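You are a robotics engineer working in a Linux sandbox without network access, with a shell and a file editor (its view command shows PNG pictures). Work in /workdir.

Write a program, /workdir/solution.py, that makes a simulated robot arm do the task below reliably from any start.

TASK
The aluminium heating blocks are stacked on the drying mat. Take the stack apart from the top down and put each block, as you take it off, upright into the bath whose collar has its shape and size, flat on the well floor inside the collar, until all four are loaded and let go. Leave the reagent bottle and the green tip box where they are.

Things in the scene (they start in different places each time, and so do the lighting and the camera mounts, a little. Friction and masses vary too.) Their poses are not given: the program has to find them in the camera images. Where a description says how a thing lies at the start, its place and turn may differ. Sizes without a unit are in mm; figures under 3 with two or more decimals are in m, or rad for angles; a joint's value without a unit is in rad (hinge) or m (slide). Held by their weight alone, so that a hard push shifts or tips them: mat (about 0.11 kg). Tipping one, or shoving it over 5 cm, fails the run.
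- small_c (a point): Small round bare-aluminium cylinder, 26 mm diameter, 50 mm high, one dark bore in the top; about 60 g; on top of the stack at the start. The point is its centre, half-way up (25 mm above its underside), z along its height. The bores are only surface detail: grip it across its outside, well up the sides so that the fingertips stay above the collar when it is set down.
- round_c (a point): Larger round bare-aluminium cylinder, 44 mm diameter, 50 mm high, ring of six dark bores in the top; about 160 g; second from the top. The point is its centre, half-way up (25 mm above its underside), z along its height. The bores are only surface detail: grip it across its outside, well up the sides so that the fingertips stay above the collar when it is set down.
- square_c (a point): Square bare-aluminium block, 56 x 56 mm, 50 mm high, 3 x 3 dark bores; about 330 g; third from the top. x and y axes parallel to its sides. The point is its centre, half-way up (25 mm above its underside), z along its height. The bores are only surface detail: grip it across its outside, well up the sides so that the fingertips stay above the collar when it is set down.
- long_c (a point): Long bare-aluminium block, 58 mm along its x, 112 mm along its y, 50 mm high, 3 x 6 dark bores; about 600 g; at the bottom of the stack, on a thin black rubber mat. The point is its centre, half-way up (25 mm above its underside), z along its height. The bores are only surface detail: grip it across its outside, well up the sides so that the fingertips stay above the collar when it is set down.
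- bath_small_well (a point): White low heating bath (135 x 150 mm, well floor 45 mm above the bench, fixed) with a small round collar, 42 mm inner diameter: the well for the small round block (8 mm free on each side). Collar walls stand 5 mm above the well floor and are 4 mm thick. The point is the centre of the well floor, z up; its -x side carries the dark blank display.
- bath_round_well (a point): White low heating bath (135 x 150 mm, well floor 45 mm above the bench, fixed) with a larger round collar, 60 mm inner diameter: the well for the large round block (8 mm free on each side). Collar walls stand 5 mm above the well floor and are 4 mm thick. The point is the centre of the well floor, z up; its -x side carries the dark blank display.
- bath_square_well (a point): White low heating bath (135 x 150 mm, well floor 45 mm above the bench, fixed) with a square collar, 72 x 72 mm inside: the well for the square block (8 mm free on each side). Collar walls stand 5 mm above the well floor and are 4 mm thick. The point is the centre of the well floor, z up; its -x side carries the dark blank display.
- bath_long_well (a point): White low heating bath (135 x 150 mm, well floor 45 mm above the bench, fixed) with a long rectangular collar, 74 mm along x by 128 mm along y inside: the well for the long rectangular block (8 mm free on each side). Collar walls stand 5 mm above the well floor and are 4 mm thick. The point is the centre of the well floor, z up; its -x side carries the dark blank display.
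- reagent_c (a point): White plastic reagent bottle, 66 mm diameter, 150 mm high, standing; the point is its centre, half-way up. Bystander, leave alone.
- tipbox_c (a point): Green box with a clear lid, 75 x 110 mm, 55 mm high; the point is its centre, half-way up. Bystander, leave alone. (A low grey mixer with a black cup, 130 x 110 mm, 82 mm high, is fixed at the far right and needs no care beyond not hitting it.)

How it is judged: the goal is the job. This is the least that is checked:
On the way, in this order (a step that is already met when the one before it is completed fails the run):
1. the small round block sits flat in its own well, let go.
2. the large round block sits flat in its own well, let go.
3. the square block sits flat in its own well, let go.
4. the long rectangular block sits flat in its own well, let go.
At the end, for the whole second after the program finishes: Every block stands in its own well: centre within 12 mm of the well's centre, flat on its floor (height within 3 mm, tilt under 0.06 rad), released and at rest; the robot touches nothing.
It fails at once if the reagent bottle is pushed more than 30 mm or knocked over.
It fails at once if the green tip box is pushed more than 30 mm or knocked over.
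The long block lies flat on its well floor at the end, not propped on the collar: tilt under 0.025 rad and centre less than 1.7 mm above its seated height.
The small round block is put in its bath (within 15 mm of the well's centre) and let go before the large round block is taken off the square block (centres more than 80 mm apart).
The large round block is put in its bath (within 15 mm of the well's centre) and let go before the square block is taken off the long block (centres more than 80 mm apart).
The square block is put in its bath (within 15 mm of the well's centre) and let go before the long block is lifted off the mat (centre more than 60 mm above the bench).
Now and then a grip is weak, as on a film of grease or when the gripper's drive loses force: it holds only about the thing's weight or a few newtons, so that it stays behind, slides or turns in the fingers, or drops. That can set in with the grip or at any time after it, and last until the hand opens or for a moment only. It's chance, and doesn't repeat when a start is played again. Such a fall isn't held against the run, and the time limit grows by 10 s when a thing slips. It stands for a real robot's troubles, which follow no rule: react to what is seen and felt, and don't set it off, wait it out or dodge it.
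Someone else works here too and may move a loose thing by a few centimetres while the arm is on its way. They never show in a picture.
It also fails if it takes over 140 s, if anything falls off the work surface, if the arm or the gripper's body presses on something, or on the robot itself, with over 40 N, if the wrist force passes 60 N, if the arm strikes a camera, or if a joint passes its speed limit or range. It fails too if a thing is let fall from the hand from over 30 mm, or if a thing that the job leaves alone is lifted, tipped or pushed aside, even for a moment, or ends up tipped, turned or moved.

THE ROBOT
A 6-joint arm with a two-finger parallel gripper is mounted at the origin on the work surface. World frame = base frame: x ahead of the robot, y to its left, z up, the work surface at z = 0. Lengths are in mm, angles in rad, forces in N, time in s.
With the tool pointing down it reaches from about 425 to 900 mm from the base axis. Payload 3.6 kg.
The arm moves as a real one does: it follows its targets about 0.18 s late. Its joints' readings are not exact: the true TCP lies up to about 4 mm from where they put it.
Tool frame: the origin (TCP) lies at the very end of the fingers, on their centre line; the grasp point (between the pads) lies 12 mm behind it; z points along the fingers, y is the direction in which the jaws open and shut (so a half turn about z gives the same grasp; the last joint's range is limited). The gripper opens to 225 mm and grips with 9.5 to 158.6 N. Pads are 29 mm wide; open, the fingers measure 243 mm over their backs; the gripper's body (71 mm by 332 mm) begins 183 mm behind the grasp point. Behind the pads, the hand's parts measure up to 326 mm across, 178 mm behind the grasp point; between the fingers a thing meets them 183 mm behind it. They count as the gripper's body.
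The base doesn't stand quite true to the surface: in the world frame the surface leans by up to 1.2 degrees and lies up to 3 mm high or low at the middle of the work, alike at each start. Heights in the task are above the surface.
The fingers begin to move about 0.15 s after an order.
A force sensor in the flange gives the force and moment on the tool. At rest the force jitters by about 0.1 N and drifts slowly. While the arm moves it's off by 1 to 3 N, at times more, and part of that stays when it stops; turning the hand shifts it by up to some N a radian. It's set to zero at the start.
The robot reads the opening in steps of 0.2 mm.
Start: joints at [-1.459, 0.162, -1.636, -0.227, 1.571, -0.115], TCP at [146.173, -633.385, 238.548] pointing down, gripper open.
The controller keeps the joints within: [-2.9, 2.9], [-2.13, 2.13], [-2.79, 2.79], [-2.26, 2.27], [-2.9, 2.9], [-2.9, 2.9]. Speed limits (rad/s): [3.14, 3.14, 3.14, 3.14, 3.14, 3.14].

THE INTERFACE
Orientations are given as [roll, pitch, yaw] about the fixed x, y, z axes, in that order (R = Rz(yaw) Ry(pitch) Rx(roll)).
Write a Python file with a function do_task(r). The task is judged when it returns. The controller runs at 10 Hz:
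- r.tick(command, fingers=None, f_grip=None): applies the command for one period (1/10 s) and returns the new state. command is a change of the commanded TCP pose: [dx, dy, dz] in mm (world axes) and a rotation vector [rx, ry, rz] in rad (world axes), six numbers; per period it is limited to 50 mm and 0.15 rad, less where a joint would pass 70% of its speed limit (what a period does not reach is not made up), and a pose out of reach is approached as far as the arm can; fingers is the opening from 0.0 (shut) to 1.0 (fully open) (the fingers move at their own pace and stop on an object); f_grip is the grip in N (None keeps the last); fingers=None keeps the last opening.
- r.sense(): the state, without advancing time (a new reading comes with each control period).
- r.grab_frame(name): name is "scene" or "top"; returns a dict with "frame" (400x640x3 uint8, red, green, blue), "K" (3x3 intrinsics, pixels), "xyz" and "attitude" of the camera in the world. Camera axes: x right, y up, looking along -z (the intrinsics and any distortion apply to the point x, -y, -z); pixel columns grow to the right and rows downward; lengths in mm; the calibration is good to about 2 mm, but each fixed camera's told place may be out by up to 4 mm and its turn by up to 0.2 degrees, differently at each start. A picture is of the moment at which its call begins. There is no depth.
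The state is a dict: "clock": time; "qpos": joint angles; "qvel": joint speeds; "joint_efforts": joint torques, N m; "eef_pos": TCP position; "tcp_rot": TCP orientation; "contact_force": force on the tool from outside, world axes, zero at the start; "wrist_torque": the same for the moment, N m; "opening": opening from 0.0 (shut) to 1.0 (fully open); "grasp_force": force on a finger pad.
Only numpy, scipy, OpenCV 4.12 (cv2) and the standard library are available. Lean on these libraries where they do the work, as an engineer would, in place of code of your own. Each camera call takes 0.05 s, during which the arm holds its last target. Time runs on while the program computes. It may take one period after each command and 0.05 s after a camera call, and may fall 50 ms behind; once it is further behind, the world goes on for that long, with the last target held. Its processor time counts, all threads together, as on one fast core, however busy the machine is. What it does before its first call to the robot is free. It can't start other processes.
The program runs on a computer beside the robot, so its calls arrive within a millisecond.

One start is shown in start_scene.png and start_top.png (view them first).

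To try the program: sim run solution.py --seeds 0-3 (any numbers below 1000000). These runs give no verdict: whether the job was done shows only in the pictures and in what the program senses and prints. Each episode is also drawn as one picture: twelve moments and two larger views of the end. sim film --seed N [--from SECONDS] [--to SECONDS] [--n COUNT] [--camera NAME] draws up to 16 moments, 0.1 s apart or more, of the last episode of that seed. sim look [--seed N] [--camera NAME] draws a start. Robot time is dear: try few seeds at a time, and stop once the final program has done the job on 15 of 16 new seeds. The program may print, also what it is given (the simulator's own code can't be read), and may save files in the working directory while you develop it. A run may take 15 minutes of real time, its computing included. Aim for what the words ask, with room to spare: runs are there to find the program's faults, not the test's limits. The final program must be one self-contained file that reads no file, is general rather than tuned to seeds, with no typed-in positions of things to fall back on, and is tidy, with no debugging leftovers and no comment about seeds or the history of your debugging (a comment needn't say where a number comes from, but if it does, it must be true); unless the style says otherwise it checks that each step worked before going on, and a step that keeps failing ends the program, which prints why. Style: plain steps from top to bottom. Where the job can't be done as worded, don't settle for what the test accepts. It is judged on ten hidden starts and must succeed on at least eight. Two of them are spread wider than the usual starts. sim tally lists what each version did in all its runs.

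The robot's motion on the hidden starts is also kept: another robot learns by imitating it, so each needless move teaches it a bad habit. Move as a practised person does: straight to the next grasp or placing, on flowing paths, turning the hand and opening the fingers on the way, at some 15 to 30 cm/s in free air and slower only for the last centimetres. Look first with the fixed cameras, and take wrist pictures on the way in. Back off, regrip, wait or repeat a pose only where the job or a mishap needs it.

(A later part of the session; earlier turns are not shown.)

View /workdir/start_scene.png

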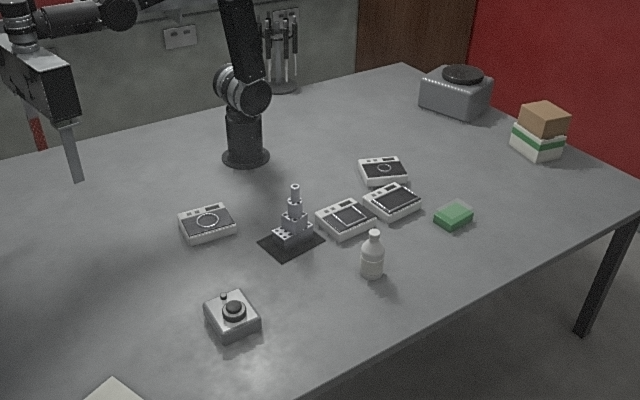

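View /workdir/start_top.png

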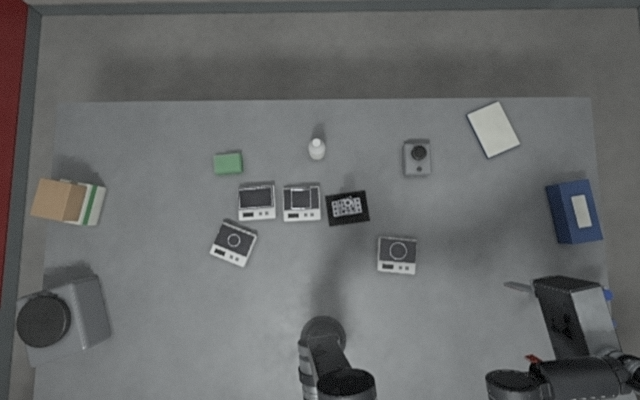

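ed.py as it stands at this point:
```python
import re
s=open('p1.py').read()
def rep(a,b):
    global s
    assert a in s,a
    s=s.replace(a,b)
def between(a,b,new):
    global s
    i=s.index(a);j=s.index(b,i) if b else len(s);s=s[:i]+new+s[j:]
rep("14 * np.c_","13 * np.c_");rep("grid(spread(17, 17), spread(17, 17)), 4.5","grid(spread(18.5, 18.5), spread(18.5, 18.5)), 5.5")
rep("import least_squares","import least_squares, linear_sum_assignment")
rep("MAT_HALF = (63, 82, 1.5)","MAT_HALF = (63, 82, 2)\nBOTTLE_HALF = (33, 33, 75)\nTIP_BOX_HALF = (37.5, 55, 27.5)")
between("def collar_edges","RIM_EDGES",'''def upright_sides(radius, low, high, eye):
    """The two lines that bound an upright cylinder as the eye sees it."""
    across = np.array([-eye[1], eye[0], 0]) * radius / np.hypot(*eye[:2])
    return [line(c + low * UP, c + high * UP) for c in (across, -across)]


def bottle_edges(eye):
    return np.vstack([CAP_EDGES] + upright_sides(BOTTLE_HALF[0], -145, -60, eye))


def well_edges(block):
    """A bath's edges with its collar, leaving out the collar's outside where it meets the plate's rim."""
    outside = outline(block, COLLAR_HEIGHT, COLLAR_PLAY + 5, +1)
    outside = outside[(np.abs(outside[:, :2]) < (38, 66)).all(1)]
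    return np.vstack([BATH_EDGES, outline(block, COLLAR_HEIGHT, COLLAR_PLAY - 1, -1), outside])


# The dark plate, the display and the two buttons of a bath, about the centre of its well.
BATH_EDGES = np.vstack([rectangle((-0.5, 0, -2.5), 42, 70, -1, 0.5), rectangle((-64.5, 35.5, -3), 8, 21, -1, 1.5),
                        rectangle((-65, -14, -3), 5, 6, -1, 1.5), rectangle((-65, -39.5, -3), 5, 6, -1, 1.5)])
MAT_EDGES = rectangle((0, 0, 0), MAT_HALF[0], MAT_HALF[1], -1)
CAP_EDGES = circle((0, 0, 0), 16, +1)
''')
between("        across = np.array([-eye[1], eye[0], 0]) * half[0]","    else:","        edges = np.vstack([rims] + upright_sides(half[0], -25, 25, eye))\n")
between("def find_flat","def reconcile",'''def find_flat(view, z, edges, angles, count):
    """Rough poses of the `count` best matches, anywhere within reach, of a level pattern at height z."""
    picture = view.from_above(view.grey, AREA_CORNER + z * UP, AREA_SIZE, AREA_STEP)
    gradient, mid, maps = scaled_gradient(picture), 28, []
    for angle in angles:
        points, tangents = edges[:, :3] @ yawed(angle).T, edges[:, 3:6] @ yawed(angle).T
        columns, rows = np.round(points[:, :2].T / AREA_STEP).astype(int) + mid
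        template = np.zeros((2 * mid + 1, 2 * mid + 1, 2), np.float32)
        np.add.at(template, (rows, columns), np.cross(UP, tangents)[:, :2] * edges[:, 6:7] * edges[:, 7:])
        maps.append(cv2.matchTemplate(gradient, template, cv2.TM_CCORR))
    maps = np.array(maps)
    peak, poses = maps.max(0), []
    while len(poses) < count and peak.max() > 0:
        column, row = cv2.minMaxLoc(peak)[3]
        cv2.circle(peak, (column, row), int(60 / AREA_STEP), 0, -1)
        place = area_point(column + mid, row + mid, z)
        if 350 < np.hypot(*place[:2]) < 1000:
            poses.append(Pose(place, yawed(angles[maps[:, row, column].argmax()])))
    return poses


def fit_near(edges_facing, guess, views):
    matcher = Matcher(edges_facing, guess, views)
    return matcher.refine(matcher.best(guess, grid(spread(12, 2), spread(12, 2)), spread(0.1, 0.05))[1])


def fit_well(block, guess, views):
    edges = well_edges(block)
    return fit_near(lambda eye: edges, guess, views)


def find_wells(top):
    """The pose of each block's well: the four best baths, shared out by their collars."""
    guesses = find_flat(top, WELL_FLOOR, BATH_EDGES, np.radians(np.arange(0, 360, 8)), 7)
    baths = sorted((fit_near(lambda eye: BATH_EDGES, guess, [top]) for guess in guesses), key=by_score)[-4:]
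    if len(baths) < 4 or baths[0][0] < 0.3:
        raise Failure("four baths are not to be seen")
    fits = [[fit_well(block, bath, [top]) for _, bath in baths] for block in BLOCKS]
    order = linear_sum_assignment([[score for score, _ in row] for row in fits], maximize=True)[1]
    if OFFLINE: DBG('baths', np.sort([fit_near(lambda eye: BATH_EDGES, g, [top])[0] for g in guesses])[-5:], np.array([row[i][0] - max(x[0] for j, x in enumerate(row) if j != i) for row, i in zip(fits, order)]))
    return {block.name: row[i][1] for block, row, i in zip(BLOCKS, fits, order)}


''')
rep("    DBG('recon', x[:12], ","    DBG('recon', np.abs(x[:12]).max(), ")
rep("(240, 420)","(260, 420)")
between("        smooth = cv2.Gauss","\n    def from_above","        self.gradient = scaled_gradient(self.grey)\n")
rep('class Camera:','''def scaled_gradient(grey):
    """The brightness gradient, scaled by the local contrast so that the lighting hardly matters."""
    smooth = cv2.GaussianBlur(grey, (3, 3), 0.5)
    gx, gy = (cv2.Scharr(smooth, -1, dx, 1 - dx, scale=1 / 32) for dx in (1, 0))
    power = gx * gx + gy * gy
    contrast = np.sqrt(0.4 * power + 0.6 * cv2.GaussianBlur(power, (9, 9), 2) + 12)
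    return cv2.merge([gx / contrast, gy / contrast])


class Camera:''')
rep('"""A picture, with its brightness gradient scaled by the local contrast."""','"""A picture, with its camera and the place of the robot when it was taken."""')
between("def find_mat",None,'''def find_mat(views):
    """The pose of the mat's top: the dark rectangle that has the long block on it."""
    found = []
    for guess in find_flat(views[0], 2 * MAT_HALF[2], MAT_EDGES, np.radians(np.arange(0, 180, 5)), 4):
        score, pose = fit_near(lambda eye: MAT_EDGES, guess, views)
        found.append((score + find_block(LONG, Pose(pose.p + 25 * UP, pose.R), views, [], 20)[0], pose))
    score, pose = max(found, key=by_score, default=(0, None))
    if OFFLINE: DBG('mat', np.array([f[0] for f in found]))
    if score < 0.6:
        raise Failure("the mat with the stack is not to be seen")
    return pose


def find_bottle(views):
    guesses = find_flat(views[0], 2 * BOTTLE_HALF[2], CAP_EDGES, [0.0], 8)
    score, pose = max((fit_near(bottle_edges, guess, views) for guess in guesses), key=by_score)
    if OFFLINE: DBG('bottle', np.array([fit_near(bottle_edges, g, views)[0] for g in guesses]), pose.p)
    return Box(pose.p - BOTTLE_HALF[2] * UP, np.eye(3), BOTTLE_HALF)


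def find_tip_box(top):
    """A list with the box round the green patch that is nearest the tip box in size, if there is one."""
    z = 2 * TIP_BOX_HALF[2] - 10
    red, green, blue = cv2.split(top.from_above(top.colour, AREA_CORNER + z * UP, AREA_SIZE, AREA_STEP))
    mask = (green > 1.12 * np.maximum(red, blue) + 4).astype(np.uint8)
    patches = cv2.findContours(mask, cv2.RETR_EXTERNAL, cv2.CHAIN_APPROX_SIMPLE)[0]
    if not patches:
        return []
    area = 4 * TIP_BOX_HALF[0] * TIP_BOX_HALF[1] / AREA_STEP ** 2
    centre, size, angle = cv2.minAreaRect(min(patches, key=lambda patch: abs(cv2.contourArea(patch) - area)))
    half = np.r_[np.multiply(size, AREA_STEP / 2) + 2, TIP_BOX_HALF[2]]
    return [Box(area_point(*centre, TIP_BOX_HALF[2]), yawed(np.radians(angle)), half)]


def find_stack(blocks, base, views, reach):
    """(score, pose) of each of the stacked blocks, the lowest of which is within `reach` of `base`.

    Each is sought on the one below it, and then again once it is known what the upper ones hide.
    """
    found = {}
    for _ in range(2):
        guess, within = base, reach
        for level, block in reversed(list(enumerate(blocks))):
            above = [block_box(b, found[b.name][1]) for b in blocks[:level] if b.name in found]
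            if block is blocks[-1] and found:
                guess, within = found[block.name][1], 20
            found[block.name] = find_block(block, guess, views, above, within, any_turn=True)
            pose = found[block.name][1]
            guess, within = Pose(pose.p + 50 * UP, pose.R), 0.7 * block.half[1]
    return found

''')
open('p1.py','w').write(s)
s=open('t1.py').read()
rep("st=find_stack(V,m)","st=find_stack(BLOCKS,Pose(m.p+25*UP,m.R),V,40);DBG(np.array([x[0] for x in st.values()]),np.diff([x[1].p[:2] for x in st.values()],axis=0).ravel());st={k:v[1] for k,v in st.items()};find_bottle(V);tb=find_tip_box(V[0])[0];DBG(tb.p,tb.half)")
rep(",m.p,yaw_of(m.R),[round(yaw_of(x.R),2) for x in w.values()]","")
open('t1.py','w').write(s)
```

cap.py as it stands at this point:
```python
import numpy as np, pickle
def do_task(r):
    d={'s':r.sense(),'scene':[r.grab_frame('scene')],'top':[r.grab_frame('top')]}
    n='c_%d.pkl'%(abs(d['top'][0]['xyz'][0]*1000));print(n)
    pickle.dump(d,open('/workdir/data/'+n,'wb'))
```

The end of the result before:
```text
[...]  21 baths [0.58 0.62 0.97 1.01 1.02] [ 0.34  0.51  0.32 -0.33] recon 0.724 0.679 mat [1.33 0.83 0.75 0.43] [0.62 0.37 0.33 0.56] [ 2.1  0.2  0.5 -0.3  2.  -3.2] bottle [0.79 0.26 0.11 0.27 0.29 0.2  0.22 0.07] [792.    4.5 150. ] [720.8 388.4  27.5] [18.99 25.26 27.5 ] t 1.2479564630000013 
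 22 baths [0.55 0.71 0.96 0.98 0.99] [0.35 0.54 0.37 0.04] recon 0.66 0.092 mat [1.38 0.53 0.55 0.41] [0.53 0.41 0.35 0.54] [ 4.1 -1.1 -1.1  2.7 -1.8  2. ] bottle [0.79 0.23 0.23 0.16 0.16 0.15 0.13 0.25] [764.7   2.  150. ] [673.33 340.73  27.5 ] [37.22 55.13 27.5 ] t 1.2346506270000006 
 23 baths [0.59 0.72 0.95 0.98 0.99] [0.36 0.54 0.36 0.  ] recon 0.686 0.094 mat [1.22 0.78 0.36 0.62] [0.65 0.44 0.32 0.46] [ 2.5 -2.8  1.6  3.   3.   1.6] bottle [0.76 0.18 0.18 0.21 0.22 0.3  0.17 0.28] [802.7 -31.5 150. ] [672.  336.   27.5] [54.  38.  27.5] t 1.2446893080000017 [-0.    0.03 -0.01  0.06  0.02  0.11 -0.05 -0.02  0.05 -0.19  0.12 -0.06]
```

```bash
cd /workdir; head -9 ed.py > edlib.py; cat > ed.py <<'E'
exec(open('edlib.py').read())
between("def well_edges","MAT_EDGES",'''def well_edges(block):
    """A bath's edges. Where the collar comes close to the plate's rim the two cannot be told apart."""
    inside = outline(block, COLLAR_HEIGHT, COLLAR_PLAY - 1, -1)
    if block is LONG:
        return np.vstack([PANEL_EDGES, inside])
    outside = outline(block, COLLAR_HEIGHT, COLLAR_PLAY + 5, +1)
    apart = np.linalg.norm(outside[:, None, :2] - PLATE_EDGES[:, :2], axis=2) > 5
    return np.vstack([PANEL_EDGES, inside, outside[apart.all(1)], PLATE_EDGES[apart.all(0)]])


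# The dark plate, the display and the two buttons of a bath, about the centre of its well.
PLATE_EDGES = rectangle((-0.5, 0, -2.5), 42, 70, -1, 0.3)
PANEL_EDGES = np.vstack([rectangle((-64.5, 35.5, -3), 8, 21, -1, 2), rectangle((-65, -14, -3), 5, 6, -1, 2),
                         rectangle((-65, -39.5, -3), 5, 6, -1, 2)])
ANY_BATH_EDGES = np.vstack([PANEL_EDGES, PLATE_EDGES, outline(LONG, 0, COLLAR_PLAY - 1, -1, 0.3),
                            line((-86, 70, -3), (-86, -70, -3), +1)])
''')
between("    guesses = find_flat(top, WELL","def reconcile",'''    guesses = find_flat(top, WELL_FLOOR, ANY_BATH_EDGES, np.radians(np.arange(0, 360, 10)), 6)
    baths = sorted((fit_near(lambda eye: ANY_BATH_EDGES, guess, [top]) for guess in guesses), key=by_score)[-4:]
    fits = [[fit_well(block, bath, [top]) for _, bath in baths] for block in BLOCKS]
    order = linear_sum_assignment([[score for score, _ in row] for row in fits], maximize=True)[1]
    if OFFLINE: DBG('baths', np.array([fit_near(lambda eye: ANY_BATH_EDGES, g, [top])[0] for g in guesses]), np.array([row[i][0] for row, i in zip(fits, order)]), np.array([row[i][0] - max(x[0] for j, x in enumerate(row) if j != i) for row, i in zip(fits, order)]))
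    if len(order) < 4 or min(row[i][0] for row, i in zip(fits, order)) < 0.4:
        raise Failure("the four baths are not all to be seen")
    return {block.name: row[i][1] for block, row, i in zip(BLOCKS, fits, order)}


''')
rep("np.arange(0, 180, 5)), 4","np.arange(0, 180, 7.5)), 5")
rep("green > 1.12 * np.maximum(red, blue) + 4","green > 1.07 * np.maximum(red, blue) + 5")
between("    found = {}\n    for _ in range(2)",None,'''    poses = [Pose(base.p + 50 * UP * (len(blocks) - 1 - level), base.R) for level in range(len(blocks))]
    scores = [0.0] * len(blocks)
    for first in (True, False):
        for level in reversed(range(len(blocks))):
            above = [block_box(*upper) for upper in zip(blocks[:level], poses)]
            within = reach if first and level == len(blocks) - 1 else 12
            scores[level], poses[level] = find_block(blocks[level], poses[level], views, above, within, True)
            for upper in range(level if first else 0):
                poses[upper] = Pose(poses[level].p + 50 * UP * (level - upper), poses[level].R)
    return {block.name: found for block, found in zip(blocks, zip(scores, poses))}

''')
open('p1.py','w').write(s)
E
python3 ed.py; python3 t1.py | grep -v bottle| tr '\n' ' ' | sed 's/---/\n/g'
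```

View /workdir/pics/a.png

```text

 0 baths [0.94 0.92 0.87 0.91 0.66 0.62] [0.98 0.98 0.99 1.03] [0.37 0.49 0.34 0.2 ] recon 1.758 0.095 mat [1.36 0.84 0.89 0.7  0.66] [0.53 0.26 0.4  0.69] [-1.1  1.4 -2.6  1.2 -4.5 -2.9] [669.06 332.39  27.5 ] [42.06 58.34 27.5 ] t 1.0092171050000003 
 1 baths [0.94 0.89 0.89 0.89 0.65 0.67] [0.99 0.93 0.93 0.99] [0.44 0.46 0.27 0.19] recon 0.739 0.087 mat [1.03 0.79 0.82 0.76 0.76] [0.59 0.36 0.34 0.58] [ 3.7 -0.4 -0.5  2.9  0.5  1.8] [680.77 304.15  27.5 ] [60.3  42.93 27.5 ] t 0.992994237 
 2 baths [0.95 0.94 0.97 0.93 0.63 0.6 ] [0.97 0.95 0.96 1.  ] [0.37 0.5  0.31 0.17] recon 0.527 0.049 mat [1.16 0.71 0.37 0.71 0.43] [0.55 0.34 0.39 0.53] [ 0.7 -2.6 -0.3 -3.   1.1 -0.6] [711.93 343.17  27.5 ] [59.51 37.45 27.5 ] t 0.9523062520000005 
 3 baths [0.97 0.93 0.91 0.92 0.63 0.63] [0.98 0.96 0.97 1.  ] [0.38 0.49 0.34 0.21] recon 0.494 0.093 mat [1.22 0.76 0.68 0.61 0.45] [0.54 0.42 0.45 0.56] [-0.5  2.3  0.3  3.   0.4 -3.2] [692.22 316.7   27.5 ] [41.13 57.24 27.5 ] t 0.9659540619999998 
 4 baths [0.91 0.85 0.96 0.88 0.66 0.64] [0.99 0.96 0.96 0.98] [0.43 0.5  0.33 0.22] recon 1.05 0.102 mat [1.24 0.75 0.73 0.73 0.78] [0.57 0.3  0.43 0.61] [-2.   3.8 -0.9 -3.2 -2.7 -0.9] [661.95 315.68  27.5 ] [58.55 40.14 27.5 ] t 0.9301094729999999 
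 5 baths [0.94 0.89 0.97 0.78 0.64 0.63] [0.98 0.92 0.95 1.03] [0.39 0.47 0.3  0.24] recon 0.964 0.073 mat [1.29 0.54 0.67 0.75 0.82] [0.56 0.21 0.32 0.62] [ 2.6  0.4 -1.3  2.9  2.8 -3. ] [756.62 187.08  27.5 ] [58.48 42.01 27.5 ] t 0.9714813920000003 
 6 baths [0.96 0.88 0.9  0.86 0.66 0.62] [0.98 0.97 0.97 1.02] [0.37 0.52 0.32 0.22] recon 0.273 0.047 mat [1.25 0.8  0.83 0.76 0.64] [0.53 0.33 0.4  0.57] [ 1.3  0.2  0.2 -1.   1.3 -0.3] [639.64 360.09  27.5 ] [42.36 57.82 27.5 ] t 0.9316313849999993 
 7 baths [0.93 0.98 0.91 0.92 0.64 0.64] [0.99 0.97 0.97 1.02] [0.38 0.51 0.31 0.19] recon 0.628 0.101 mat [1.08 0.89 0.55 0.65 0.61] [0.47 0.36 0.42 0.6 ] [ 1.5  2.7  0.7  1.6  0.3 -3.7] [617.19 470.09  27.5 ] [42.51 57.6  27.5 ] t 0.9895535390000001 
 8 baths [0.88 0.93 0.87 0.9  0.64 0.67] [0.98 0.95 0.97 1.04] [0.37 0.5  0.33 0.3 ] recon 1.411 0.113 mat [1.19 0.81 0.63 0.69 0.29] [0.53 0.34 0.39 0.56] [ 0.4  0.2  2.5  1.8  1.9 -2.3] [664.  320.   27.5] [58.  42.  27.5] t 1.0025579870000012 
 9 baths [0.96 0.89 0.9  0.71 0.62 0.64] [0.97 0.95 0.94 0.78] [0.37 0.48 0.35 0.01] recon 0.867 0.11 mat [1.29 0.8  0.65 0.73 0.62] [0.52 0.35 0.33 0.62] [-3.9  0.3  0.5 -2.5 -0.8  1.1] [700.  310.   27.5] [60.  42.  27.5] t 0.999917173 
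 10 baths [0.95 0.94 0.86 0.87 0.65 0.62] [0.98 0.94 0.96 0.99] [0.34 0.49 0.32 0.17] recon 0.617 0.111 mat [1.13 0.82 0.84 0.68 0.71] [0.55 0.39 0.46 0.56] [-0.7  2.5  1.6  3.   1.9 -1.2] [624.6  458.09  27.5 ] [37.58 57.5  27.5 ] t 0.9666252639999993 
 11 baths [0.93 0.95 0.91 0.93 0.68 0.65] [0.98 0.96 0.99 0.99] [0.36 0.5  0.32 0.21] recon 0.361 0.064 mat [1.4  0.8  0.72 0.7  0.86] [0.47 0.41 0.54 0.65] [ 1.3 -1.5  2.8  2.7 -4.4 -3.3] [729.72 471.78  27.5 ] [62.53 42.44 27.5 ] t 0.9645636230000001 
 12 baths [0.92 0.94 0.92 0.92 0.68 0.62] [0.97 0.95 0.95 1.01] [0.36 0.49 0.31 0.21] recon 1.311 0.075 mat [1.33 0.77 0.47 0.47 0.49] [0.41 0.2  0.36 0.64] [-7.3  3.7  9.8 -0.5  1.7  3.7] [676.34 307.79  27.5 ] [59.04 40.39 27.5 ] t 0.9663537860000009 
 13 baths [0.9  0.93 0.88 0.9  0.64 0.63] [0.96 0.96 0.94 1.  ] [0.36 0.49 0.33 0.3 ] recon 0.785 0.101 mat [1.14 0.86 0.64 0.63 0.75] [0.5  0.35 0.43 0.54] [-0.4  2.6  0.6 -0.9  3.2 -0.7] [659.8 324.6  27.5] [38.68 54.49 27.5 ] t 0.9584474449999991 
 14 baths [0.96 0.93 0.9  0.96 0.67 0.62] [0.96 0.97 0.96 1.02] [0.33 0.52 0.32 0.18] recon 0.432 0.131 mat [1.21 0.6  0.68 0.66 0.32] [0.52 0.37 0.51 0.55] [-1.7 -2.5 -6.4 -0.8  5.6 -3.2] [628.92 352.44  27.5 ] [60.83 41.88 27.5 ] t 0.9457519330000004 
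 15 baths [0.98 0.94 0.94 0.87 0.6  0.64] [0.96 0.94 0.95 0.99] [0.33 0.47 0.3  0.19] recon 0.406 0.101 mat [1.33 0.71 0.73 0.45 0.72] [0.44 0.2  0.38 0.68] [ 3.2  1.8 -0.5  2.8  3.5 -2. ] [686.  350.   27.5] [60.  40.  27.5] t 0.9391786429999982 
 16 baths [0.9  0.96 0.95 0.96 0.67 0.62] [0.99 0.98 0.99 1.  ] [0.36 0.51 0.33 0.15] recon 1.209 0.168 mat [1.21 0.72 0.62 0.52 0.7 ] [0.55 0.35 0.43 0.57] [ 5.5 -0.2 -3.   0.3 -0.8 -1. ] [706.  308.   27.5] [58.  40.  27.5] t 0.9785675199999986 
 17 baths [0.91 0.91 0.91 0.82 0.63 0.55] [0.98 0.96 0.96 0.98] [0.36 0.48 0.34 0.19] recon 1.309 0.086 mat [1.34 0.75 0.74 0.72 0.77] [0.57 0.33 0.38 0.72] [-0.5  1.2  1.2 -2.7  0.3  1.9] [638.  340.   27.5] [58.  40.  27.5] t 0.9929219639999971 
 18 baths [0.92 0.94 0.87 0.92 0.63 0.63] [0.97 0.97 0.97 0.99] [0.39 0.49 0.32 0.18] recon 0.626 0.057 mat [1.07 0.83 0.85 0.46 0.52] [0.51 0.38 0.39 0.57] [-6.  -1.2  1.1 -1.8  1.  -0.5] [686.  370.   27.5] [61.93 44.04 27.5 ] t 0.9975987010000011 
 19 baths [0.92 0.93 0.95 0.9  0.65 0.64] [0.98 0.95 0.96 1.02] [0.34 0.5  0.33 0.25] recon 1.023 0.114 mat [1.18 0.65 0.65 0.49 0.72] [0.69 0.35 0.53 0.57] [-0.9 -0.2  0.7  4.  -3.9 -1.3] [640.  362.   27.5] [56.  38.  27.5] t 0.9658400140000012 
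 20 baths [0.91 0.94 0.9  0.91 0.65 0.63] [0.96 0.96 0.97 1.03] [0.4  0.49 0.32 0.24] recon 0.531 0.117 mat [1.41 0.84 0.6  0.32 0.79] [0.46 0.26 0.36 0.71] [-3.3 -1.   3.7 -3.2  1.1  4.6] [661.4 303.8  27.5] [41.21 57.02 27.5 ] t 0.9759614920000033 
 21 baths [0.92 0.9  0.93 0.85 0.65 0.63] [0.98 0.97 0.94 0.97] [0.32 0.49 0.32 0.25] recon 0.747 0.085 mat [1.32 0.83 0.75 0.61 0.61] [0.59 0.33 0.4  0.64] [-2.3  2.5 -2.8  1.3 -0.6 -1. ] [708.55 363.38  27.5 ] [37.38 54.82 27.5 ] t 0.9504280569999999 
 22 baths [0.92 0.89 0.94 0.92 0.62 0.66] [0.97 0.97 0.98 1.02] [0.34 0.52 0.32 0.25] recon 0.646 0.045 mat [1.36 0.52 0.55 0.39 0.66] [0.53 0.34 0.42 0.65] [ 2.  -2.2 -0.9  1.5 -2.5 -2.9] [676.69 343.07  27.5 ] [41.2  58.32 27.5 ] t 0.9986598489999992 
 23 baths [0.93 0.87 0.91 0.93 0.67 0.63] [0.96 0.96 0.98 1.  ] [0.34 0.52 0.36 0.21] recon 0.674 0.136 mat [1.22 0.78 0.35 0.61 0.58] [0.46 0.33 0.42 0.67] [-3.5 -0.9 -2.1 -3.3 -1.7  1.9] [673.16 336.61  27.5 ] [41.25 58.41 27.5 ] t 0.9789701110000024 [-0.04  0.06 -0.04  0.07  0.06  0.16 -0.02 -0.05  0.03 -0.2   0.08 -0.12]
```

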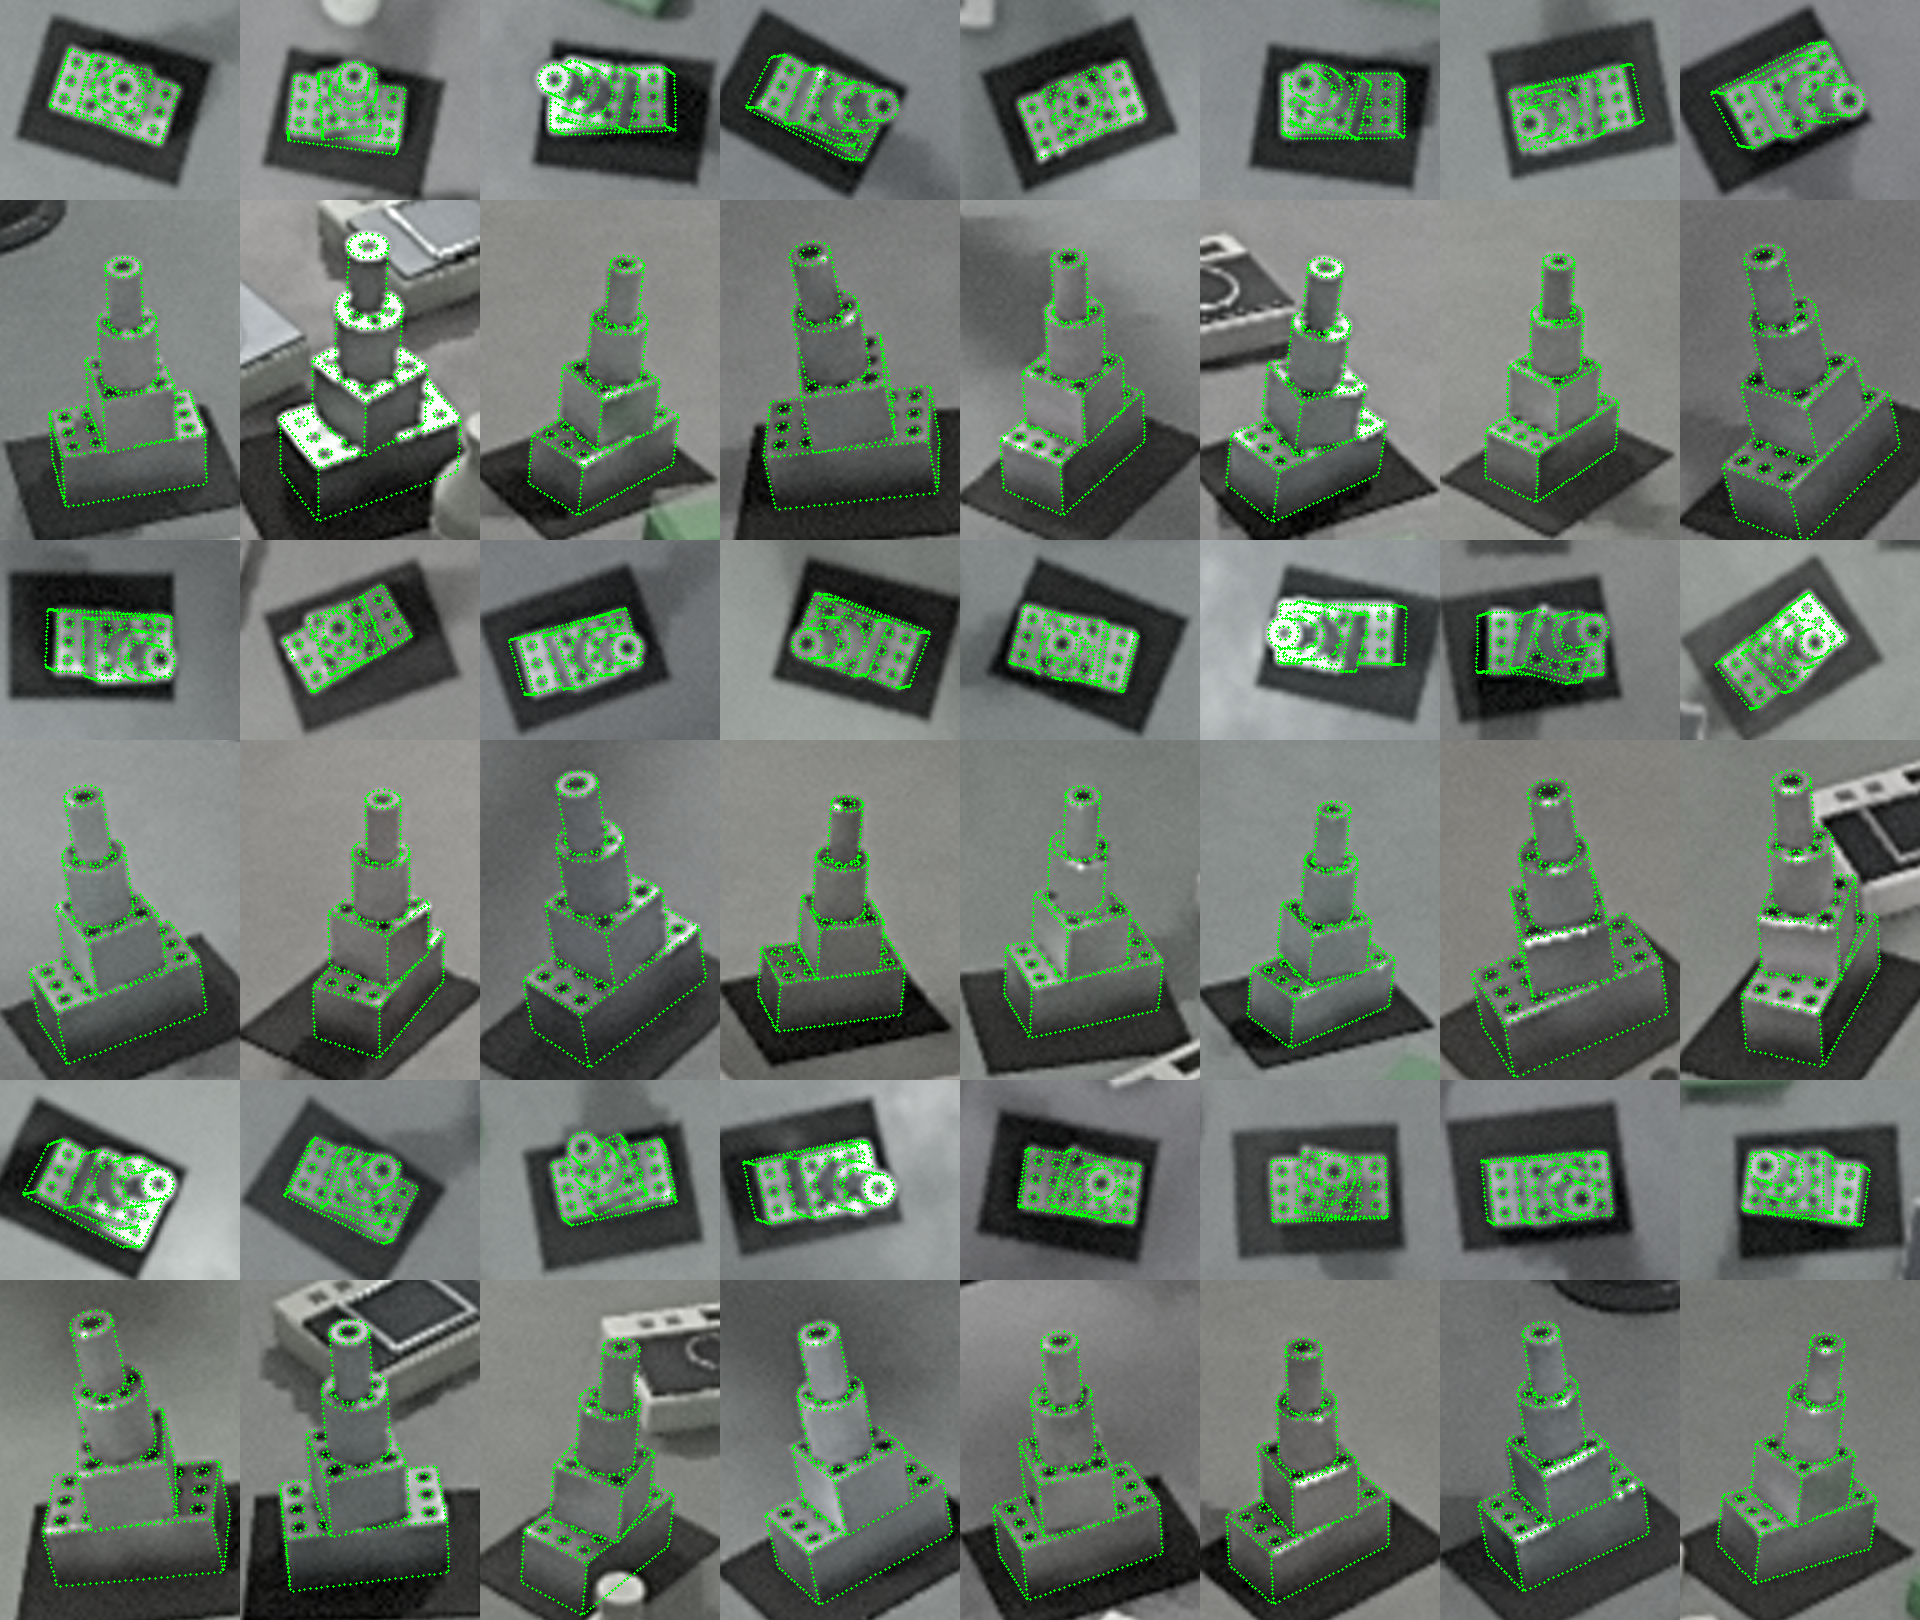

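```bash
cd /workdir; cat > ed.py <<'E'
exec(open('edlib.py').read())
rep("def find_flat(view, z, edges, angles, count):","def find_flat(view, z, edges, angles, count, apart):")
rep("int(60 / AREA_STEP)","int(apart / AREA_STEP)")
rep("360, 10)), 6)","360, 10)), 6, 110)");rep("7.5)), 5)","7.5)), 5, 60)");rep("[0.0], 8)","[0.0], 8, 40)")
open('p1.py','w').write(s)
E
python3 ed.py
cat > p2.py <<'E'

# ---------------------------------------------------------------- moving

SPEED, ACCELERATION, BRAKING, TURN_SPEED = 280.0, 900.0, 450.0, 0.9
NEAREST_REACH = 440.0


def ease(x):
    x = np.clip(x, 0, 1)
    return x * x * (3 - 2 * x)


def distance_along(points):
    return np.r_[0, np.cumsum(np.linalg.norm(np.diff(points, axis=0), axis=1) + 1e-6)]


def resample(at, known_at, rows):
    return np.array([np.interp(at, known_at, column) for column in rows.T]).T


def hand_angles(R):
    """Roll (from pointing down), pitch and yaw of the hand, in the range the last joint covers."""
    return Rotation.from_matrix(R @ np.diag([1.0, -1.0, -1.0])).as_euler("xyz")


def hand_rotation(angles):
    return Rotation.from_euler("xyz", angles).as_matrix() @ np.diag([1.0, -1.0, -1.0])


def box_top(box):
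    return box.p[2] + np.abs(box.R[2]) @ box.half


def level_distance(points, box):
    """Roughly how far each point is from the box, seen from above."""
    local = np.c_[points[:, :2] - box.p[:2], np.zeros(len(points))] @ box.R
    return np.linalg.norm(np.maximum(np.abs(local) - box.half, 0), axis=1)


class Path:
    """A timed, rounded path of the hand: up by `rise`, over the obstacles, and down by `sink`.

    What moves with the hand reaches `radius` around the TCP and `hang` below it.
    """

    def __init__(self, start, goal, rise=0.0, sink=0.0, obstacles=(), radius=0.0, hang=0.0, end_speed=8.0):
        across = np.linspace(start.p + rise * UP, goal.p + sink * UP, 60)
        reach = np.hypot(across[:, 0], across[:, 1])
        across[:, :2] *= (np.maximum(reach, min(NEAREST_REACH, reach[0], reach[-1])) / reach)[:, None]
        for box in obstacles:
            near = level_distance(across, box) < radius + 15
            across[near, 2] = np.maximum(across[near, 2], box_top(box) + hang + 30)
        heights = cv2.convexHull(np.c_[np.r_[np.arange(60), 29.5], np.r_[across[:, 2], -1e4]].astype(np.float32))[:, 0]
        heights = np.array(sorted(map(tuple, heights[heights[:, 1] > -1e3])))
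        across[:, 2] = np.interp(np.arange(60), *heights.T)

        corners = np.vstack([start.p, across, goal.p])
        marks = distance_along(corners)
        along = np.linspace(0, marks[-1], int(marks[-1]) + 20)
        points = np.pad(resample(along, marks, corners), ((80, 80), (0, 0)), "reflect", reflect_type="odd")
        points = gaussian_filter1d(points, 18, axis=0)[80:-80]
        turn_from, turn_to = 0.7 * marks[1], marks[-1] - 0.7 * (marks[-1] - marks[-2])
        first, last = hand_angles(start.R), hand_angles(goal.R)
        angles = first + np.outer(ease((along - turn_from) / (turn_to - turn_from)), last - first)

        along = distance_along(points)
        bend = np.linalg.norm(np.gradient(np.gradient(points, along, axis=0), along, axis=0), axis=1)
        twist = np.linalg.norm(np.gradient(angles, along, axis=0), axis=1)
        limit = np.minimum(SPEED, np.minimum(np.sqrt(ACCELERATION / (bend + 1e-9)), TURN_SPEED / (twist + 1e-9))) ** 2
        limit[0], limit[-1] = min(limit[0], 20.0 ** 2), min(limit[-1], end_speed ** 2)
        limit = np.minimum.accumulate(limit - 2 * ACCELERATION * along) + 2 * ACCELERATION * along
        limit = np.minimum.accumulate((limit + 2 * BRAKING * along)[::-1])[::-1] - 2 * BRAKING * along
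        speed = np.sqrt(np.maximum(limit, 1e-12))
        self.times = np.r_[0, np.cumsum(2 * np.diff(along) / (speed[1:] + speed[:-1]))]
        self.rows, self.now, self.goal = np.c_[points, angles], 0.0, goal

    @property
    def time_left(self):
        return self.times[-1] - self.now

    def advance(self, dt):
        self.now += dt
        row = resample(self.now, self.times, self.rows)
        return Pose(row[:3], hand_rotation(row[3:]))

    def bend_to(self, goal):
        """Lets the rest of the path end at a slightly different goal."""
        change = np.r_[goal.p, hand_angles(goal.R)] - self.rows[-1]
        self.rows += np.outer(ease((self.times - self.now) / (0.7 * self.time_left)), change)
        self.goal = goal


class Arm:
    """The robot, commanded by poses in the bench frame and openings in mm."""

    def __init__(self, robot):
        self.robot, self.state = robot, robot.sense()
        self.target = self.pose
        self.fingers = self.grip = None

    @property
    def pose(self):
        return hand_pose(self.state)

    @property
    def opening(self):
        return self.state["opening"] * FULL_OPENING

    @property
    def force(self):
        return self.state["contact_force"]

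    def set_fingers(self, opening, grip=None):
        self.fingers, self.grip = min(opening / FULL_OPENING, 1.0), grip

    def step(self, target=None):
        target = target or self.target
        spin = Rotation.from_matrix(target.R @ self.target.R.T).as_rotvec()
        command = np.r_[BENCH_ROT @ (target.p - self.target.p), BENCH_ROT @ spin]
        self.state = self.robot.tick(command, fingers=self.fingers, f_grip=self.grip)
        self.target = target
        LOG.append((self.state, target.p, self.fingers, self.grip))

    def follow(self, path):
        """Moves along the path, yielding the time left after each period."""
        pause = 0.0
        while path.time_left > 0:
            self.step(path.advance(0.1 + min(pause, 0.055)))
            yield path.time_left
            pause = self.robot.sense()["clock"] - self.state["clock"]

    def move(self, path):
        for _ in self.follow(path):
            pass

    def shift(self, offset):
        self.move(Path(self.target, Pose(self.target.p + offset, self.target.R)))

E
cat > p3.py <<'E'

class Bench:
    def __init__(self, arm):
        self.arm = arm
        self.fixes = {"top": np.zeros(6), "scene": np.zeros(6)}
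        views = self.look("top", "scene")
        wells = find_wells(views[0])
        self.fixes = reconcile_cameras(*views, wells)
        views = [View(view.shot, fix, arm.state) for view, fix in zip(views, self.fixes.values())]
        self.eye = views[1].eye
        self.wells = {b.name: fit_well(b, wells[b.name], views)[1] for b in BLOCKS}
        self.mat = find_mat(views)
        self.poses = {k: v[1] for k, v in find_stack(BLOCKS, Pose(self.mat.p + 25 * UP, self.mat.R), views, 35).items()}
        self.bottle = find_bottle(views)
        INFO.update(fixes=self.fixes, wells={k: tuple(v) for k, v in self.wells.items()})

    def look(self, *names):
        out = []
        for n in names:
            shot = self.arm.robot.grab_frame(n)
            PICS.append((n, shot, self.arm.state))
            out.append(View(shot, self.fixes[n], self.arm.state))
        return out

    def others(self, block):
        return [block_box(b, self.poses[b.name]) for b in BLOCKS if b is not block] + [self.bottle]

LOW = Box(np.zeros(3), np.eye(3), np.array([2000, 2000, 75]))

def main(r):
    arm = Arm(r); bench = Bench(arm)
    for block in BLOCKS:
        name = block.name; pose = bench.poses[name]; well = bench.wells[name]
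        now = hand_angles(arm.target.R)[2]
        def grasp(pose):
            per = np.pi / 2 if block is SQUARE else np.pi
            y = -0.95 if block.round else -1.4 + (yaw_of(pose.R) - np.pi / 2 + 1.4 + per / 2) % per - per / 2
            return Pose(pose.p - 10 * UP, hand_rotation([0, 0, y]))
        arm.set_fingers(2 * block.half[0] + 40, block.grip)
        path = Path(arm.target, grasp(pose), 0 if block is SMALL else 60, 65, bench.others(block) + [block_box(block, pose)], 60)
        looks = [1.3, 0.8]
        for left in arm.follow(path):
            if looks and left < looks[0]:
                looks.pop(0)
                v = bench.look('scene')
                sc, p = find_block(block, pose, v, bench.others(block), 5, block is ROUND)
                sc2, p2 = find_block(block, pose, v, bench.others(block), 50)
                DBG(arm.state['clock'], name, 'way', sc, p.p - pose.p, 'wide', sc2, p2.p - pose.p, 'hand', arm.pose.p - pose.p)
                if sc2 > sc + .05: raise Failure('moved')
                path.bend_to(grasp(p))
        pose = p
        arm.set_fingers(0, block.grip)
        for i in range(15):
            arm.step()
            if arm.state['grasp_force'] > .6 * block.grip: break
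        v = bench.look('scene', 'top')
        sc, p = find_block(block, pose, v, bench.others(block), 10)
        h = arm.pose
        rel = Pose((p.p - h.p) @ h.R, h.R.T @ p.R)
        DBG(arm.state['clock'], ' grip', arm.opening, sc, rel.p, yaw_of(rel.R), 'scene only', (find_block(block, pose, v[:1], bench.others(block), 10)[1].p - h.p) @ h.R)
        y = hand_angles(h.R)[2]; per = np.pi / 2 if block is SQUARE else np.pi
        if not block.round: y += (yaw_of(well.R) - np.pi / 2 - y + per / 2) % per - per / 2
        R = hand_rotation([0, 0, y]); seat = well.p + 25 * UP - R @ rel.p
        path = Path(arm.target, Pose(seat + 6 * UP, R), 30, 40, bench.others(block) + [LOW], np.hypot(*block.half[:2]) + 5, 15, 10)
        looked = False
        for left in arm.follow(path):
            if arm.opening < 2 * block.half[0] - 4: 
                for i in range(10): arm.step()
                bench.look('scene', 'top'); raise Failure('lost')
            if left < .3 and not looked:
                looked = True; h = arm.pose; g = Pose(h.p + h.R @ rel.p, h.R @ rel.R)
                sc, p = find_block(block, g, bench.look('scene'), bench.others(block), 10)
                DBG(arm.state['clock'], ' near', sc, p.p - g.p, g.p - well.p)
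        arm.set_fingers(0, 12)
        f0 = arm.force[2]; tr = []
        for i in range(25):
            arm.step(Pose(arm.target.p - .7 * UP, R)); tr.append((arm.pose.p[2] - seat[2], arm.force[2] - f0))
            if i == 1: f0 = arm.force[2]
            if arm.force[2] - f0 > (3 if i > 1 else 7): break
        arm.step(Pose(np.r_[arm.target.p[:2], arm.pose.p[2] + .3], R)); tr.append((arm.pose.p[2] - seat[2], arm.force[2] - f0))
        DBG(np.array(tr).T)
        arm.set_fingers(2 * block.half[0] + 40, 30)
        for i in range(3): arm.step()
        sc, p = find_block(block, Pose(well.p + 25 * UP, R @ rel.R), bench.look('scene', 'top'), bench.others(block), 12)
        DBG(arm.state['clock'], ' PLACED', sc, (p.p - well.p) @ well.R, yaw_of(well.R.T @ p.R))
        bench.poses[name] = p
    arm.shift(70 * UP)
    for i in range(3): arm.step()
E
cat >> dbg.py <<'E'
LOG, PICS, INFO = [], [], {}
def do_task(r):
    import pickle
    try: main(r)
    except Failure as e: print('FAILURE', e)
    finally:
        n = 'r_%d.pkl' % abs(PICS[0][1]['xyz'][0] * 1000); print(n)
        pickle.dump((LOG, PICS, INFO), open('/workdir/data/' + n, 'wb'))
E
cat > go.sh <<'E'
cat p1.py p2.py p3.py dbg.py > dev.py
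sim run dev.py --seeds $1 > out.txt
awk '/^seed [0-9]+:/{s=$2;sub(":","",s)} /r_.*pkl/{print "mv data/"$NF" data/r"s".pkl"}' out.txt | sh
cat out.txt >> all.txt; grep -v 'pkl\|printed' out.txt | sed 's/(forces smoothed.*limit)//'
E
sh go.sh 0-3
```

```text
seed 0: ran (30.46 s, 0.86 s of it while the program computed)
  peaks : {'wrist_N': 21.94, 'joint_speed': 0.31}
    recon 1.753 0.093
    2.658 small round block way 0.487 [-1.3  2.   0. ] wide 0.487 [-1.3  2.   0. ] hand [-102.39 -213.43   64.25]
    3.208 small round block way 0.497 [-1.5  1.8  0. ] wide 0.497 [-1.5  1.8  0. ] hand [-25.76 -80.1   59.99]
    4.458  grip 25.492 0.38 [ 0.86 -0.57 -9.08] -0.099 scene only [ 0.86 -0.57 -9.08]
    6.258  near 0.498 [-2.3 -1.2  0. ] [-3.77 12.91 78.27]
    [[11.4   8.49  6.8   5.57  4.57  3.71  2.9   2.17  1.43  0.72  0.02 -0.07 -0.05]
     [ 0.82  1.22  0.52  0.62  0.44  0.57  0.32  0.62  0.27  0.38  0.49  7.71  8.58]]
    8.208  PLACED 0.588 [-0.13 -2.31 25.  ] -0.389
    9.308 large round block way 0.405 [-0.3 -0.4  0. ] wide 0.405 [-0.3 -0.4  0. ] hand [  72.96 -207.85   25.66]
    9.758 large round block way 0.426 [-1.9  0.7  0. ] wide 0.426 [-1.9  0.7  0. ] hand [ 33.3  -93.25  54.69]
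    11.108  grip 43.452 0.44 [ 0.73 -0.1  -9.26] 0.116 scene only [ 0.73 -0.1  -9.26]
    13.008  near 0.338 [3.  1.1 0. ] [ 1.77 -4.42 68.79]
    [[12.1   8.75  6.84  5.58  4.55  3.69  2.9   2.15  1.44  0.71  0.02  0.01]
     [ 0.24  0.92  0.15  0.15  0.09  0.22  0.8   0.41  0.38  0.21  3.37  6.51]]
    14.758  PLACED 0.337 [ 0.61  3.27 25.  ] -0.594
    15.958 square block way 0.518 [ 0.1 -0.7  0. ] wide 0.518 [ 0.1 -0.7  0. ] hand [  9.18 204.87  53.64]
    16.408 square block way 0.491 [ 0.5 -0.7  0. ] wide 0.491 [ 0.5 -0.7  0. ] hand [ 9.28 92.43 57.2 ]
    17.758  grip 55.812 0.364 [ 0.   -1.28 -9.23] 0.009 scene only [ 0.   -1.28 -9.23]
    19.658  near 0.61 [ 0.7 -0.5  0. ] [-9.9  -9.37 65.94]
    [[12.47  8.51  6.72  5.57  4.61  3.75  2.93  2.2   1.46  0.72  0.02 -0.03 -0.02]
     [-2.01 -0.6   0.5   0.52  0.77  0.44  0.65  0.3   0.67  0.55  0.66  9.52  9.78]]
    21.508  PLACED 0.541 [ 1.36 -1.39 25.  ] -1.573
    22.508 long block way 0.7 [-0.3 -0.2  0. ] wide 0.7 [-0.3 -0.2  0. ] hand [185.26 146.19  97.09]
    23.058 long block way 0.69 [-0.5 -0.2  0. ] wide 0.69 [-0.5 -0.2  0. ] hand [67.88 52.81 74.5 ]
    24.308  grip 57.743 0.615 [ 1.13 -1.13 -9.07] 1.565 scene only [ 1.13 -1.13 -9.07]
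    26.108  near 0.765 [ 0.3 -0.9  0. ] [-16.34   0.44  69.23]
    [[ 9.8   7.66  6.39  5.37  4.47  3.66  2.88  2.15  1.45  0.71  0.03  0.03  0.02]
     [ 0.16  1.51 -0.48 -0.06  0.24 -0.29 -0.15 -0.3  -0.23 -0.11  1.36  9.44 11.51]]
    28.058  PLACED 0.662 [ 2.23 -0.72 25.  ] 3.135
seed 1: ran (29.45 s, 0.85 s of it while the program computed)
  peaks : {'wrist_N': 11.87, 'joint_speed': 0.32}
    recon 0.743 0.099
    3.35 small round block way 0.531 [0. 0. 0.] wide 0.531 [0. 0. 0.] hand [-154.   -160.96   59.21]
    3.8 small round block way 0.538 [0. 0. 0.] wide 0.538 [0. 0. 0.] hand [-65.73 -71.18  59.45]
    5.15  grip 25.492 0.498 [-0.52 -0.27 -9.13] 1.656 scene only [-0.52 -0.27 -9.13]
    7.25  near 0.363 [4.2 0.  0. ] [11.99  6.82 80.96]
    [[12.92  9.51  7.31  5.79  4.64  3.72  2.9   2.15  1.43  0.73  0.04  0.03]
     [ 0.86  1.68 -0.6  -0.1  -0.13 -0.54 -0.07 -0.19 -0.26 -0.5   4.52  4.89]]
    9.1  PLACED 0.509 [-0.49 -0.31 25.  ] -2.376
    10.5 large round block way 0.449 [ 0.  -0.5  0. ] wide 0.449 [ 0.  -0.5  0. ] hand [-173.48 -144.45   31.5 ]
    10.95 large round block way 0.437 [ 0.2 -0.7  0. ] wide 0.437 [ 0.2 -0.7  0. ] hand [-77.6  -67.99  53.29]
    12.3  grip 43.452 0.362 [-0.93 -0.19 -9.12] 1.489 scene only [-0.93 -0.19 -9.12]
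    13.5  near 0.448 [-1.   0.1  0. ] [12.33  4.51 79.73]
    [[13.    9.47  7.37  6.22  5.2 ]
     [ 1.09  1.69  1.81  3.62  1.96]]
    14.65  PLACED 0.515 [-1.18  0.36 25.  ] -2.496
    15.15 square block way 0.557 [-0.5 -1.   0. ] wide 0.557 [-0.5 -1.   0. ] hand [-151.72  -47.81   15.26]
    15.7 square block way 0.56 [-0.5 -1.   0. ] wide 0.56 [-0.5 -1.   0. ] hand [-74.78 -28.45  58.63]
    16.95  grip 55.812 0.557 [-0.77  0.4  -8.88] 0.008 scene only [-0.77  0.4  -8.88]
    18.65  near 0.612 [0.7 1.3 0. ] [ 7.08 -8.48 75.6 ]
    [[12.29  9.05  7.25  6.36]
     [ 0.61  1.39  3.84  3.23]]
    19.7  PLACED 0.502 [ 2.19  0.15 25.  ] -1.591
    20.5 long block way 0.768 [-0.7 -0.7  0. ] wide 0.768 [-0.7 -0.7  0. ] hand [-143.53  181.63   97.59]
    21.05 long block way 0.726 [-0.5 -0.7  0. ] wide 0.726 [-0.5 -0.7  0. ] hand [-56.72  68.97  80.67]
    22.3  grip 57.743 0.631 [ 1.17  0.98 -8.98] 1.566 scene only [ 1.17  0.98 -8.98]
    25.1  near 0.56 [1.6 3.9 0. ] [  2.88 -10.78  75.85]
    [[ 9.58  7.59  6.4   5.4   4.49  3.69  2.92  2.15  1.45  0.74  0.02  0.03  0.03]
     [ 0.39  1.82  0.21  0.32  0.73  0.48  0.07  0.04  0.34  0.31  0.63  9.45 11.39]]
    27.05  PLACED 0.534 [ 4.17  2.99 25.  ] 3.139
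seed 2: ran (33.89 s, 0.89 s of it while the program computed)
  peaks : {'wrist_N': 10.19, 'joint_speed': 0.43}
    recon 0.536 0.055
    4.392 small round block way 0.49 [ 0.7 -3.5  0. ] wide 0.49 [ 0.7 -3.5  0. ] hand [ -93.13 -210.41   57.99]
    4.942 small round block way 0.49 [ 0.7 -3.7  0. ] wide 0.49 [ 0.7 -3.7  0. ] hand [-30.9  -72.74  57.  ]
    6.192  grip 25.492 0.277 [-0.68 -4.15 -9.09] 0.328 scene only [-0.68 -4.15 -9.09]
    7.792  near 0.381 [-1.9  4.7  0. ] [ 6.24 11.33 81.86]
    [[13.29  9.72  7.42  5.87  4.69  3.74  2.92  2.15  1.42  0.71  0.07  0.05]
     [ 0.41  0.79  0.08  0.18  0.21 -0.08  0.69  0.25  0.33  0.2   6.1   6.26]]
    9.642  PLACED 0.394 [ 1.02  2.7  25.  ] -1.497
    10.542 large round block way 0.406 [-0.7 -1.   0. ] wide 0.406 [-0.7 -1.   0. ] hand [ -84.61 -198.83   13.7 ]
    10.992 large round block way 0.408 [-0.7 -1.   0. ] wide 0.408 [-0.7 -1.   0. ] hand [-37.65 -92.36  52.23]
    12.342  grip 43.452 0.286 [-1.03 -4.56 -9.18] 0.198 scene only [-1.03 -4.56 -9.18]
    14.242  near 0.508 [-1.8 -1.   0. ] [-0.41  6.51 74.71]
    [[8.76 7.24 6.23 5.29 4.44 3.65 2.89 2.15 1.44 0.74 0.06 0.07]
     [0.76 1.2  0.04 0.2  0.24 0.06 0.47 0.43 0.84 0.58 4.29 4.41]]
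    16.092  PLACED 0.52 [-0.86 -1.38 25.  ] -0.911
    17.192 square block way 0.469 [-0.9  0.5  0. ] wide 0.469 [-0.9  0.5  0. ] hand [  96.2  -221.36   52.35]
    17.742 square block way 0.386 [-1.1  0.9  0. ] wide 0.386 [-1.1  0.9  0. ] hand [ 37.58 -79.5   57.6 ]
    18.992  grip 55.812 0.383 [-1.81 -3.32 -8.96] -0.042 scene only [-1.81 -3.32 -8.96]
    21.492  near 0.472 [ 5. -5.  0.] [ 3.89  4.59 69.31]
    [[11.36  8.25  6.61  5.62  5.66]
     [-0.63  0.66 -0.26  9.39  8.36]]
    22.542  PLACED 0.464 [ 2.02 -1.18 25.  ] -1.594
    24.142 long block way 0.553 [-0.5  0.5  0. ] wide 0.553 [-0.5  0.5  0. ] hand [  -4.71 -217.91   81.77]
    24.592 long block way 0.521 [0. 1. 0.] wide 0.521 [0. 1. 0.] hand [ -2.63 -94.26  67.58]
    25.942  grip 57.936 0.519 [-0.26 -4.46 -9.23] 1.589 scene only [-0.26 -4.46 -9.23]
    29.642  near 0.676 [0.  1.5 0. ] [ 2.65  9.52 72.59]
    [[10.29  8.05  6.62  5.48  4.54  3.71  2.92  2.17  1.44  0.74  0.06  0.05]
     [ 0.28  1.02  0.34  0.55  0.37  0.53  0.39  0.18  0.47  0.19  3.95  5.47]]
    31.492  PLACED 0.636 [ 0.1   0.35 25.  ] -3.132
seed 3: ran (36.14 s, 0.84 s of it while the program computed)
  peaks : {'wrist_N': 25.07, 'joint_speed': 0.2}
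    recon 0.504 0.099
    1.842 small round block way 0.455 [1.5 0.7 0. ] wide 0.455 [1.5 0.7 0. ] hand [-184.65 -126.73   64.93]
    2.292 small round block way 0.459 [1.5 0.7 0. ] wide 0.459 [1.5 0.7 0. ] hand [-81.97 -54.35  60.77]
    3.642  grip 25.492 0.387 [-0.69  1.88 -9.09] 1.88 scene only [-0.69  1.88 -9.09]
    5.342  near 0.406 [-0.5  1.7  0. ] [ -0.88 -11.45  86.  ]
    [[13.67  9.81  7.47  5.88  4.7   3.77  2.95  2.17  1.44  0.73  0.04  0.04]
     [-0.3   0.1   0.33  0.62  0.94  0.81  0.59  0.84  1.06  0.75  4.47  5.61]]
    7.192  PLACED 0.401 [ 2.77  0.2  25.  ] -3.099
    8.192 large round block way 0.572 [-1.8  0.3  0. ] wide 0.572 [-1.8  0.3  0. ] hand [ 81.   202.24  15.27]
    8.642 large round block way 0.554 [-0.7  0.   0. ] wide 0.554 [-0.7  0.   0. ] hand [36.36 91.15 50.43]
    9.992  grip 43.452 0.437 [ 0.01  2.69 -9.12] 2.082 scene only [-0.56  3.15 -9.12]
    12.392  near 0.113 [-4.   6.2  0. ] [ 0.98 -8.97 73.42]
    [[14.23 12.55 11.33 10.29  9.48  8.74  8.02  7.34  6.6   5.92  5.2   4.5   3.81  3.09  2.38  1.69  1.    0.28 -0.42 -1.12 -1.83 -2.54 -3.23 -3.94 -4.62 -5.02]
     [-0.02 27.47 -1.57 -1.59 -1.71 -1.63 -1.36 -1.63 -1.86 -1.34 -1.41 -1.56 -1.45 -1.43 -1.45 -1.76 -1.66 -1.59 -1.67 -1.64 -1.54 -1.84 -1.65 -1.35 -1.42 -2.26]]
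    15.542  PLACED 0.396 [ 5.42 -3.44 25.  ] -3.058
    17.242 square block way 0.561 [-1.2 -0.3  0. ] wide 0.561 [-1.2 -0.3  0. ] hand [ 19.39 214.39  56.7 ]
    17.692 square block way 0.558 [-1.2 -0.7  0. ] wide 0.558 [-1.2 -0.7  0. ] hand [10.68 90.01 59.65]
    19.042  grip 56.198 0.406 [-1.38 -0.58 -9.16] 0.057 scene only [-0.    0.77 -9.16]
    22.842  near 0.463 [ 4.2 -0.1  0. ] [  0.92 -15.28  71.81]
    [[10.62  8.14  6.57  5.43  4.48  3.65  2.89  2.14  1.43  0.72  0.11  0.14]
     [ 0.76  1.44 -0.01 -0.31  0.06 -0.06  0.14  0.4   0.24  0.14  5.81  6.8 ]]
    24.692  PLACED 0.325 [ 0.85  3.02 25.  ] -1.641
    27.692 long block way 0.66 [-0.9  0.7  0. ] wide 0.66 [-0.9  0.7  0. ] hand [-27.67 222.44  76.92]
    28.142 long block way 0.69 [-0.9  0.7  0. ] wide 0.69 [-0.9  0.7  0. ] hand [-11.21  99.78  64.81]
    29.492  grip 57.743 0.67 [ 0.01 -1.44 -9.28] 1.57 scene only [-0.35 -1.27 -9.28]
    32.792  near 0.67 [-1.3 -0.2  0. ] [ 2.64 -1.63 72.72]
    [[11.07  8.18  7.54  6.99]
     [ 0.22  3.39  6.87  4.85]]
    33.742  PLACED 0.593 [ 0.36 -1.73 25.  ] -3.124
seed 0 drawn, picture: /workdir/pics/film_29_0.png
seed 1 drawn, picture: /workdir/pics/film_29_1.png
seed 2 drawn, picture: /workdir/pics/film_29_2.png
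seed 3 drawn, picture: /workdir/pics/film_29_3.png
4 run
```

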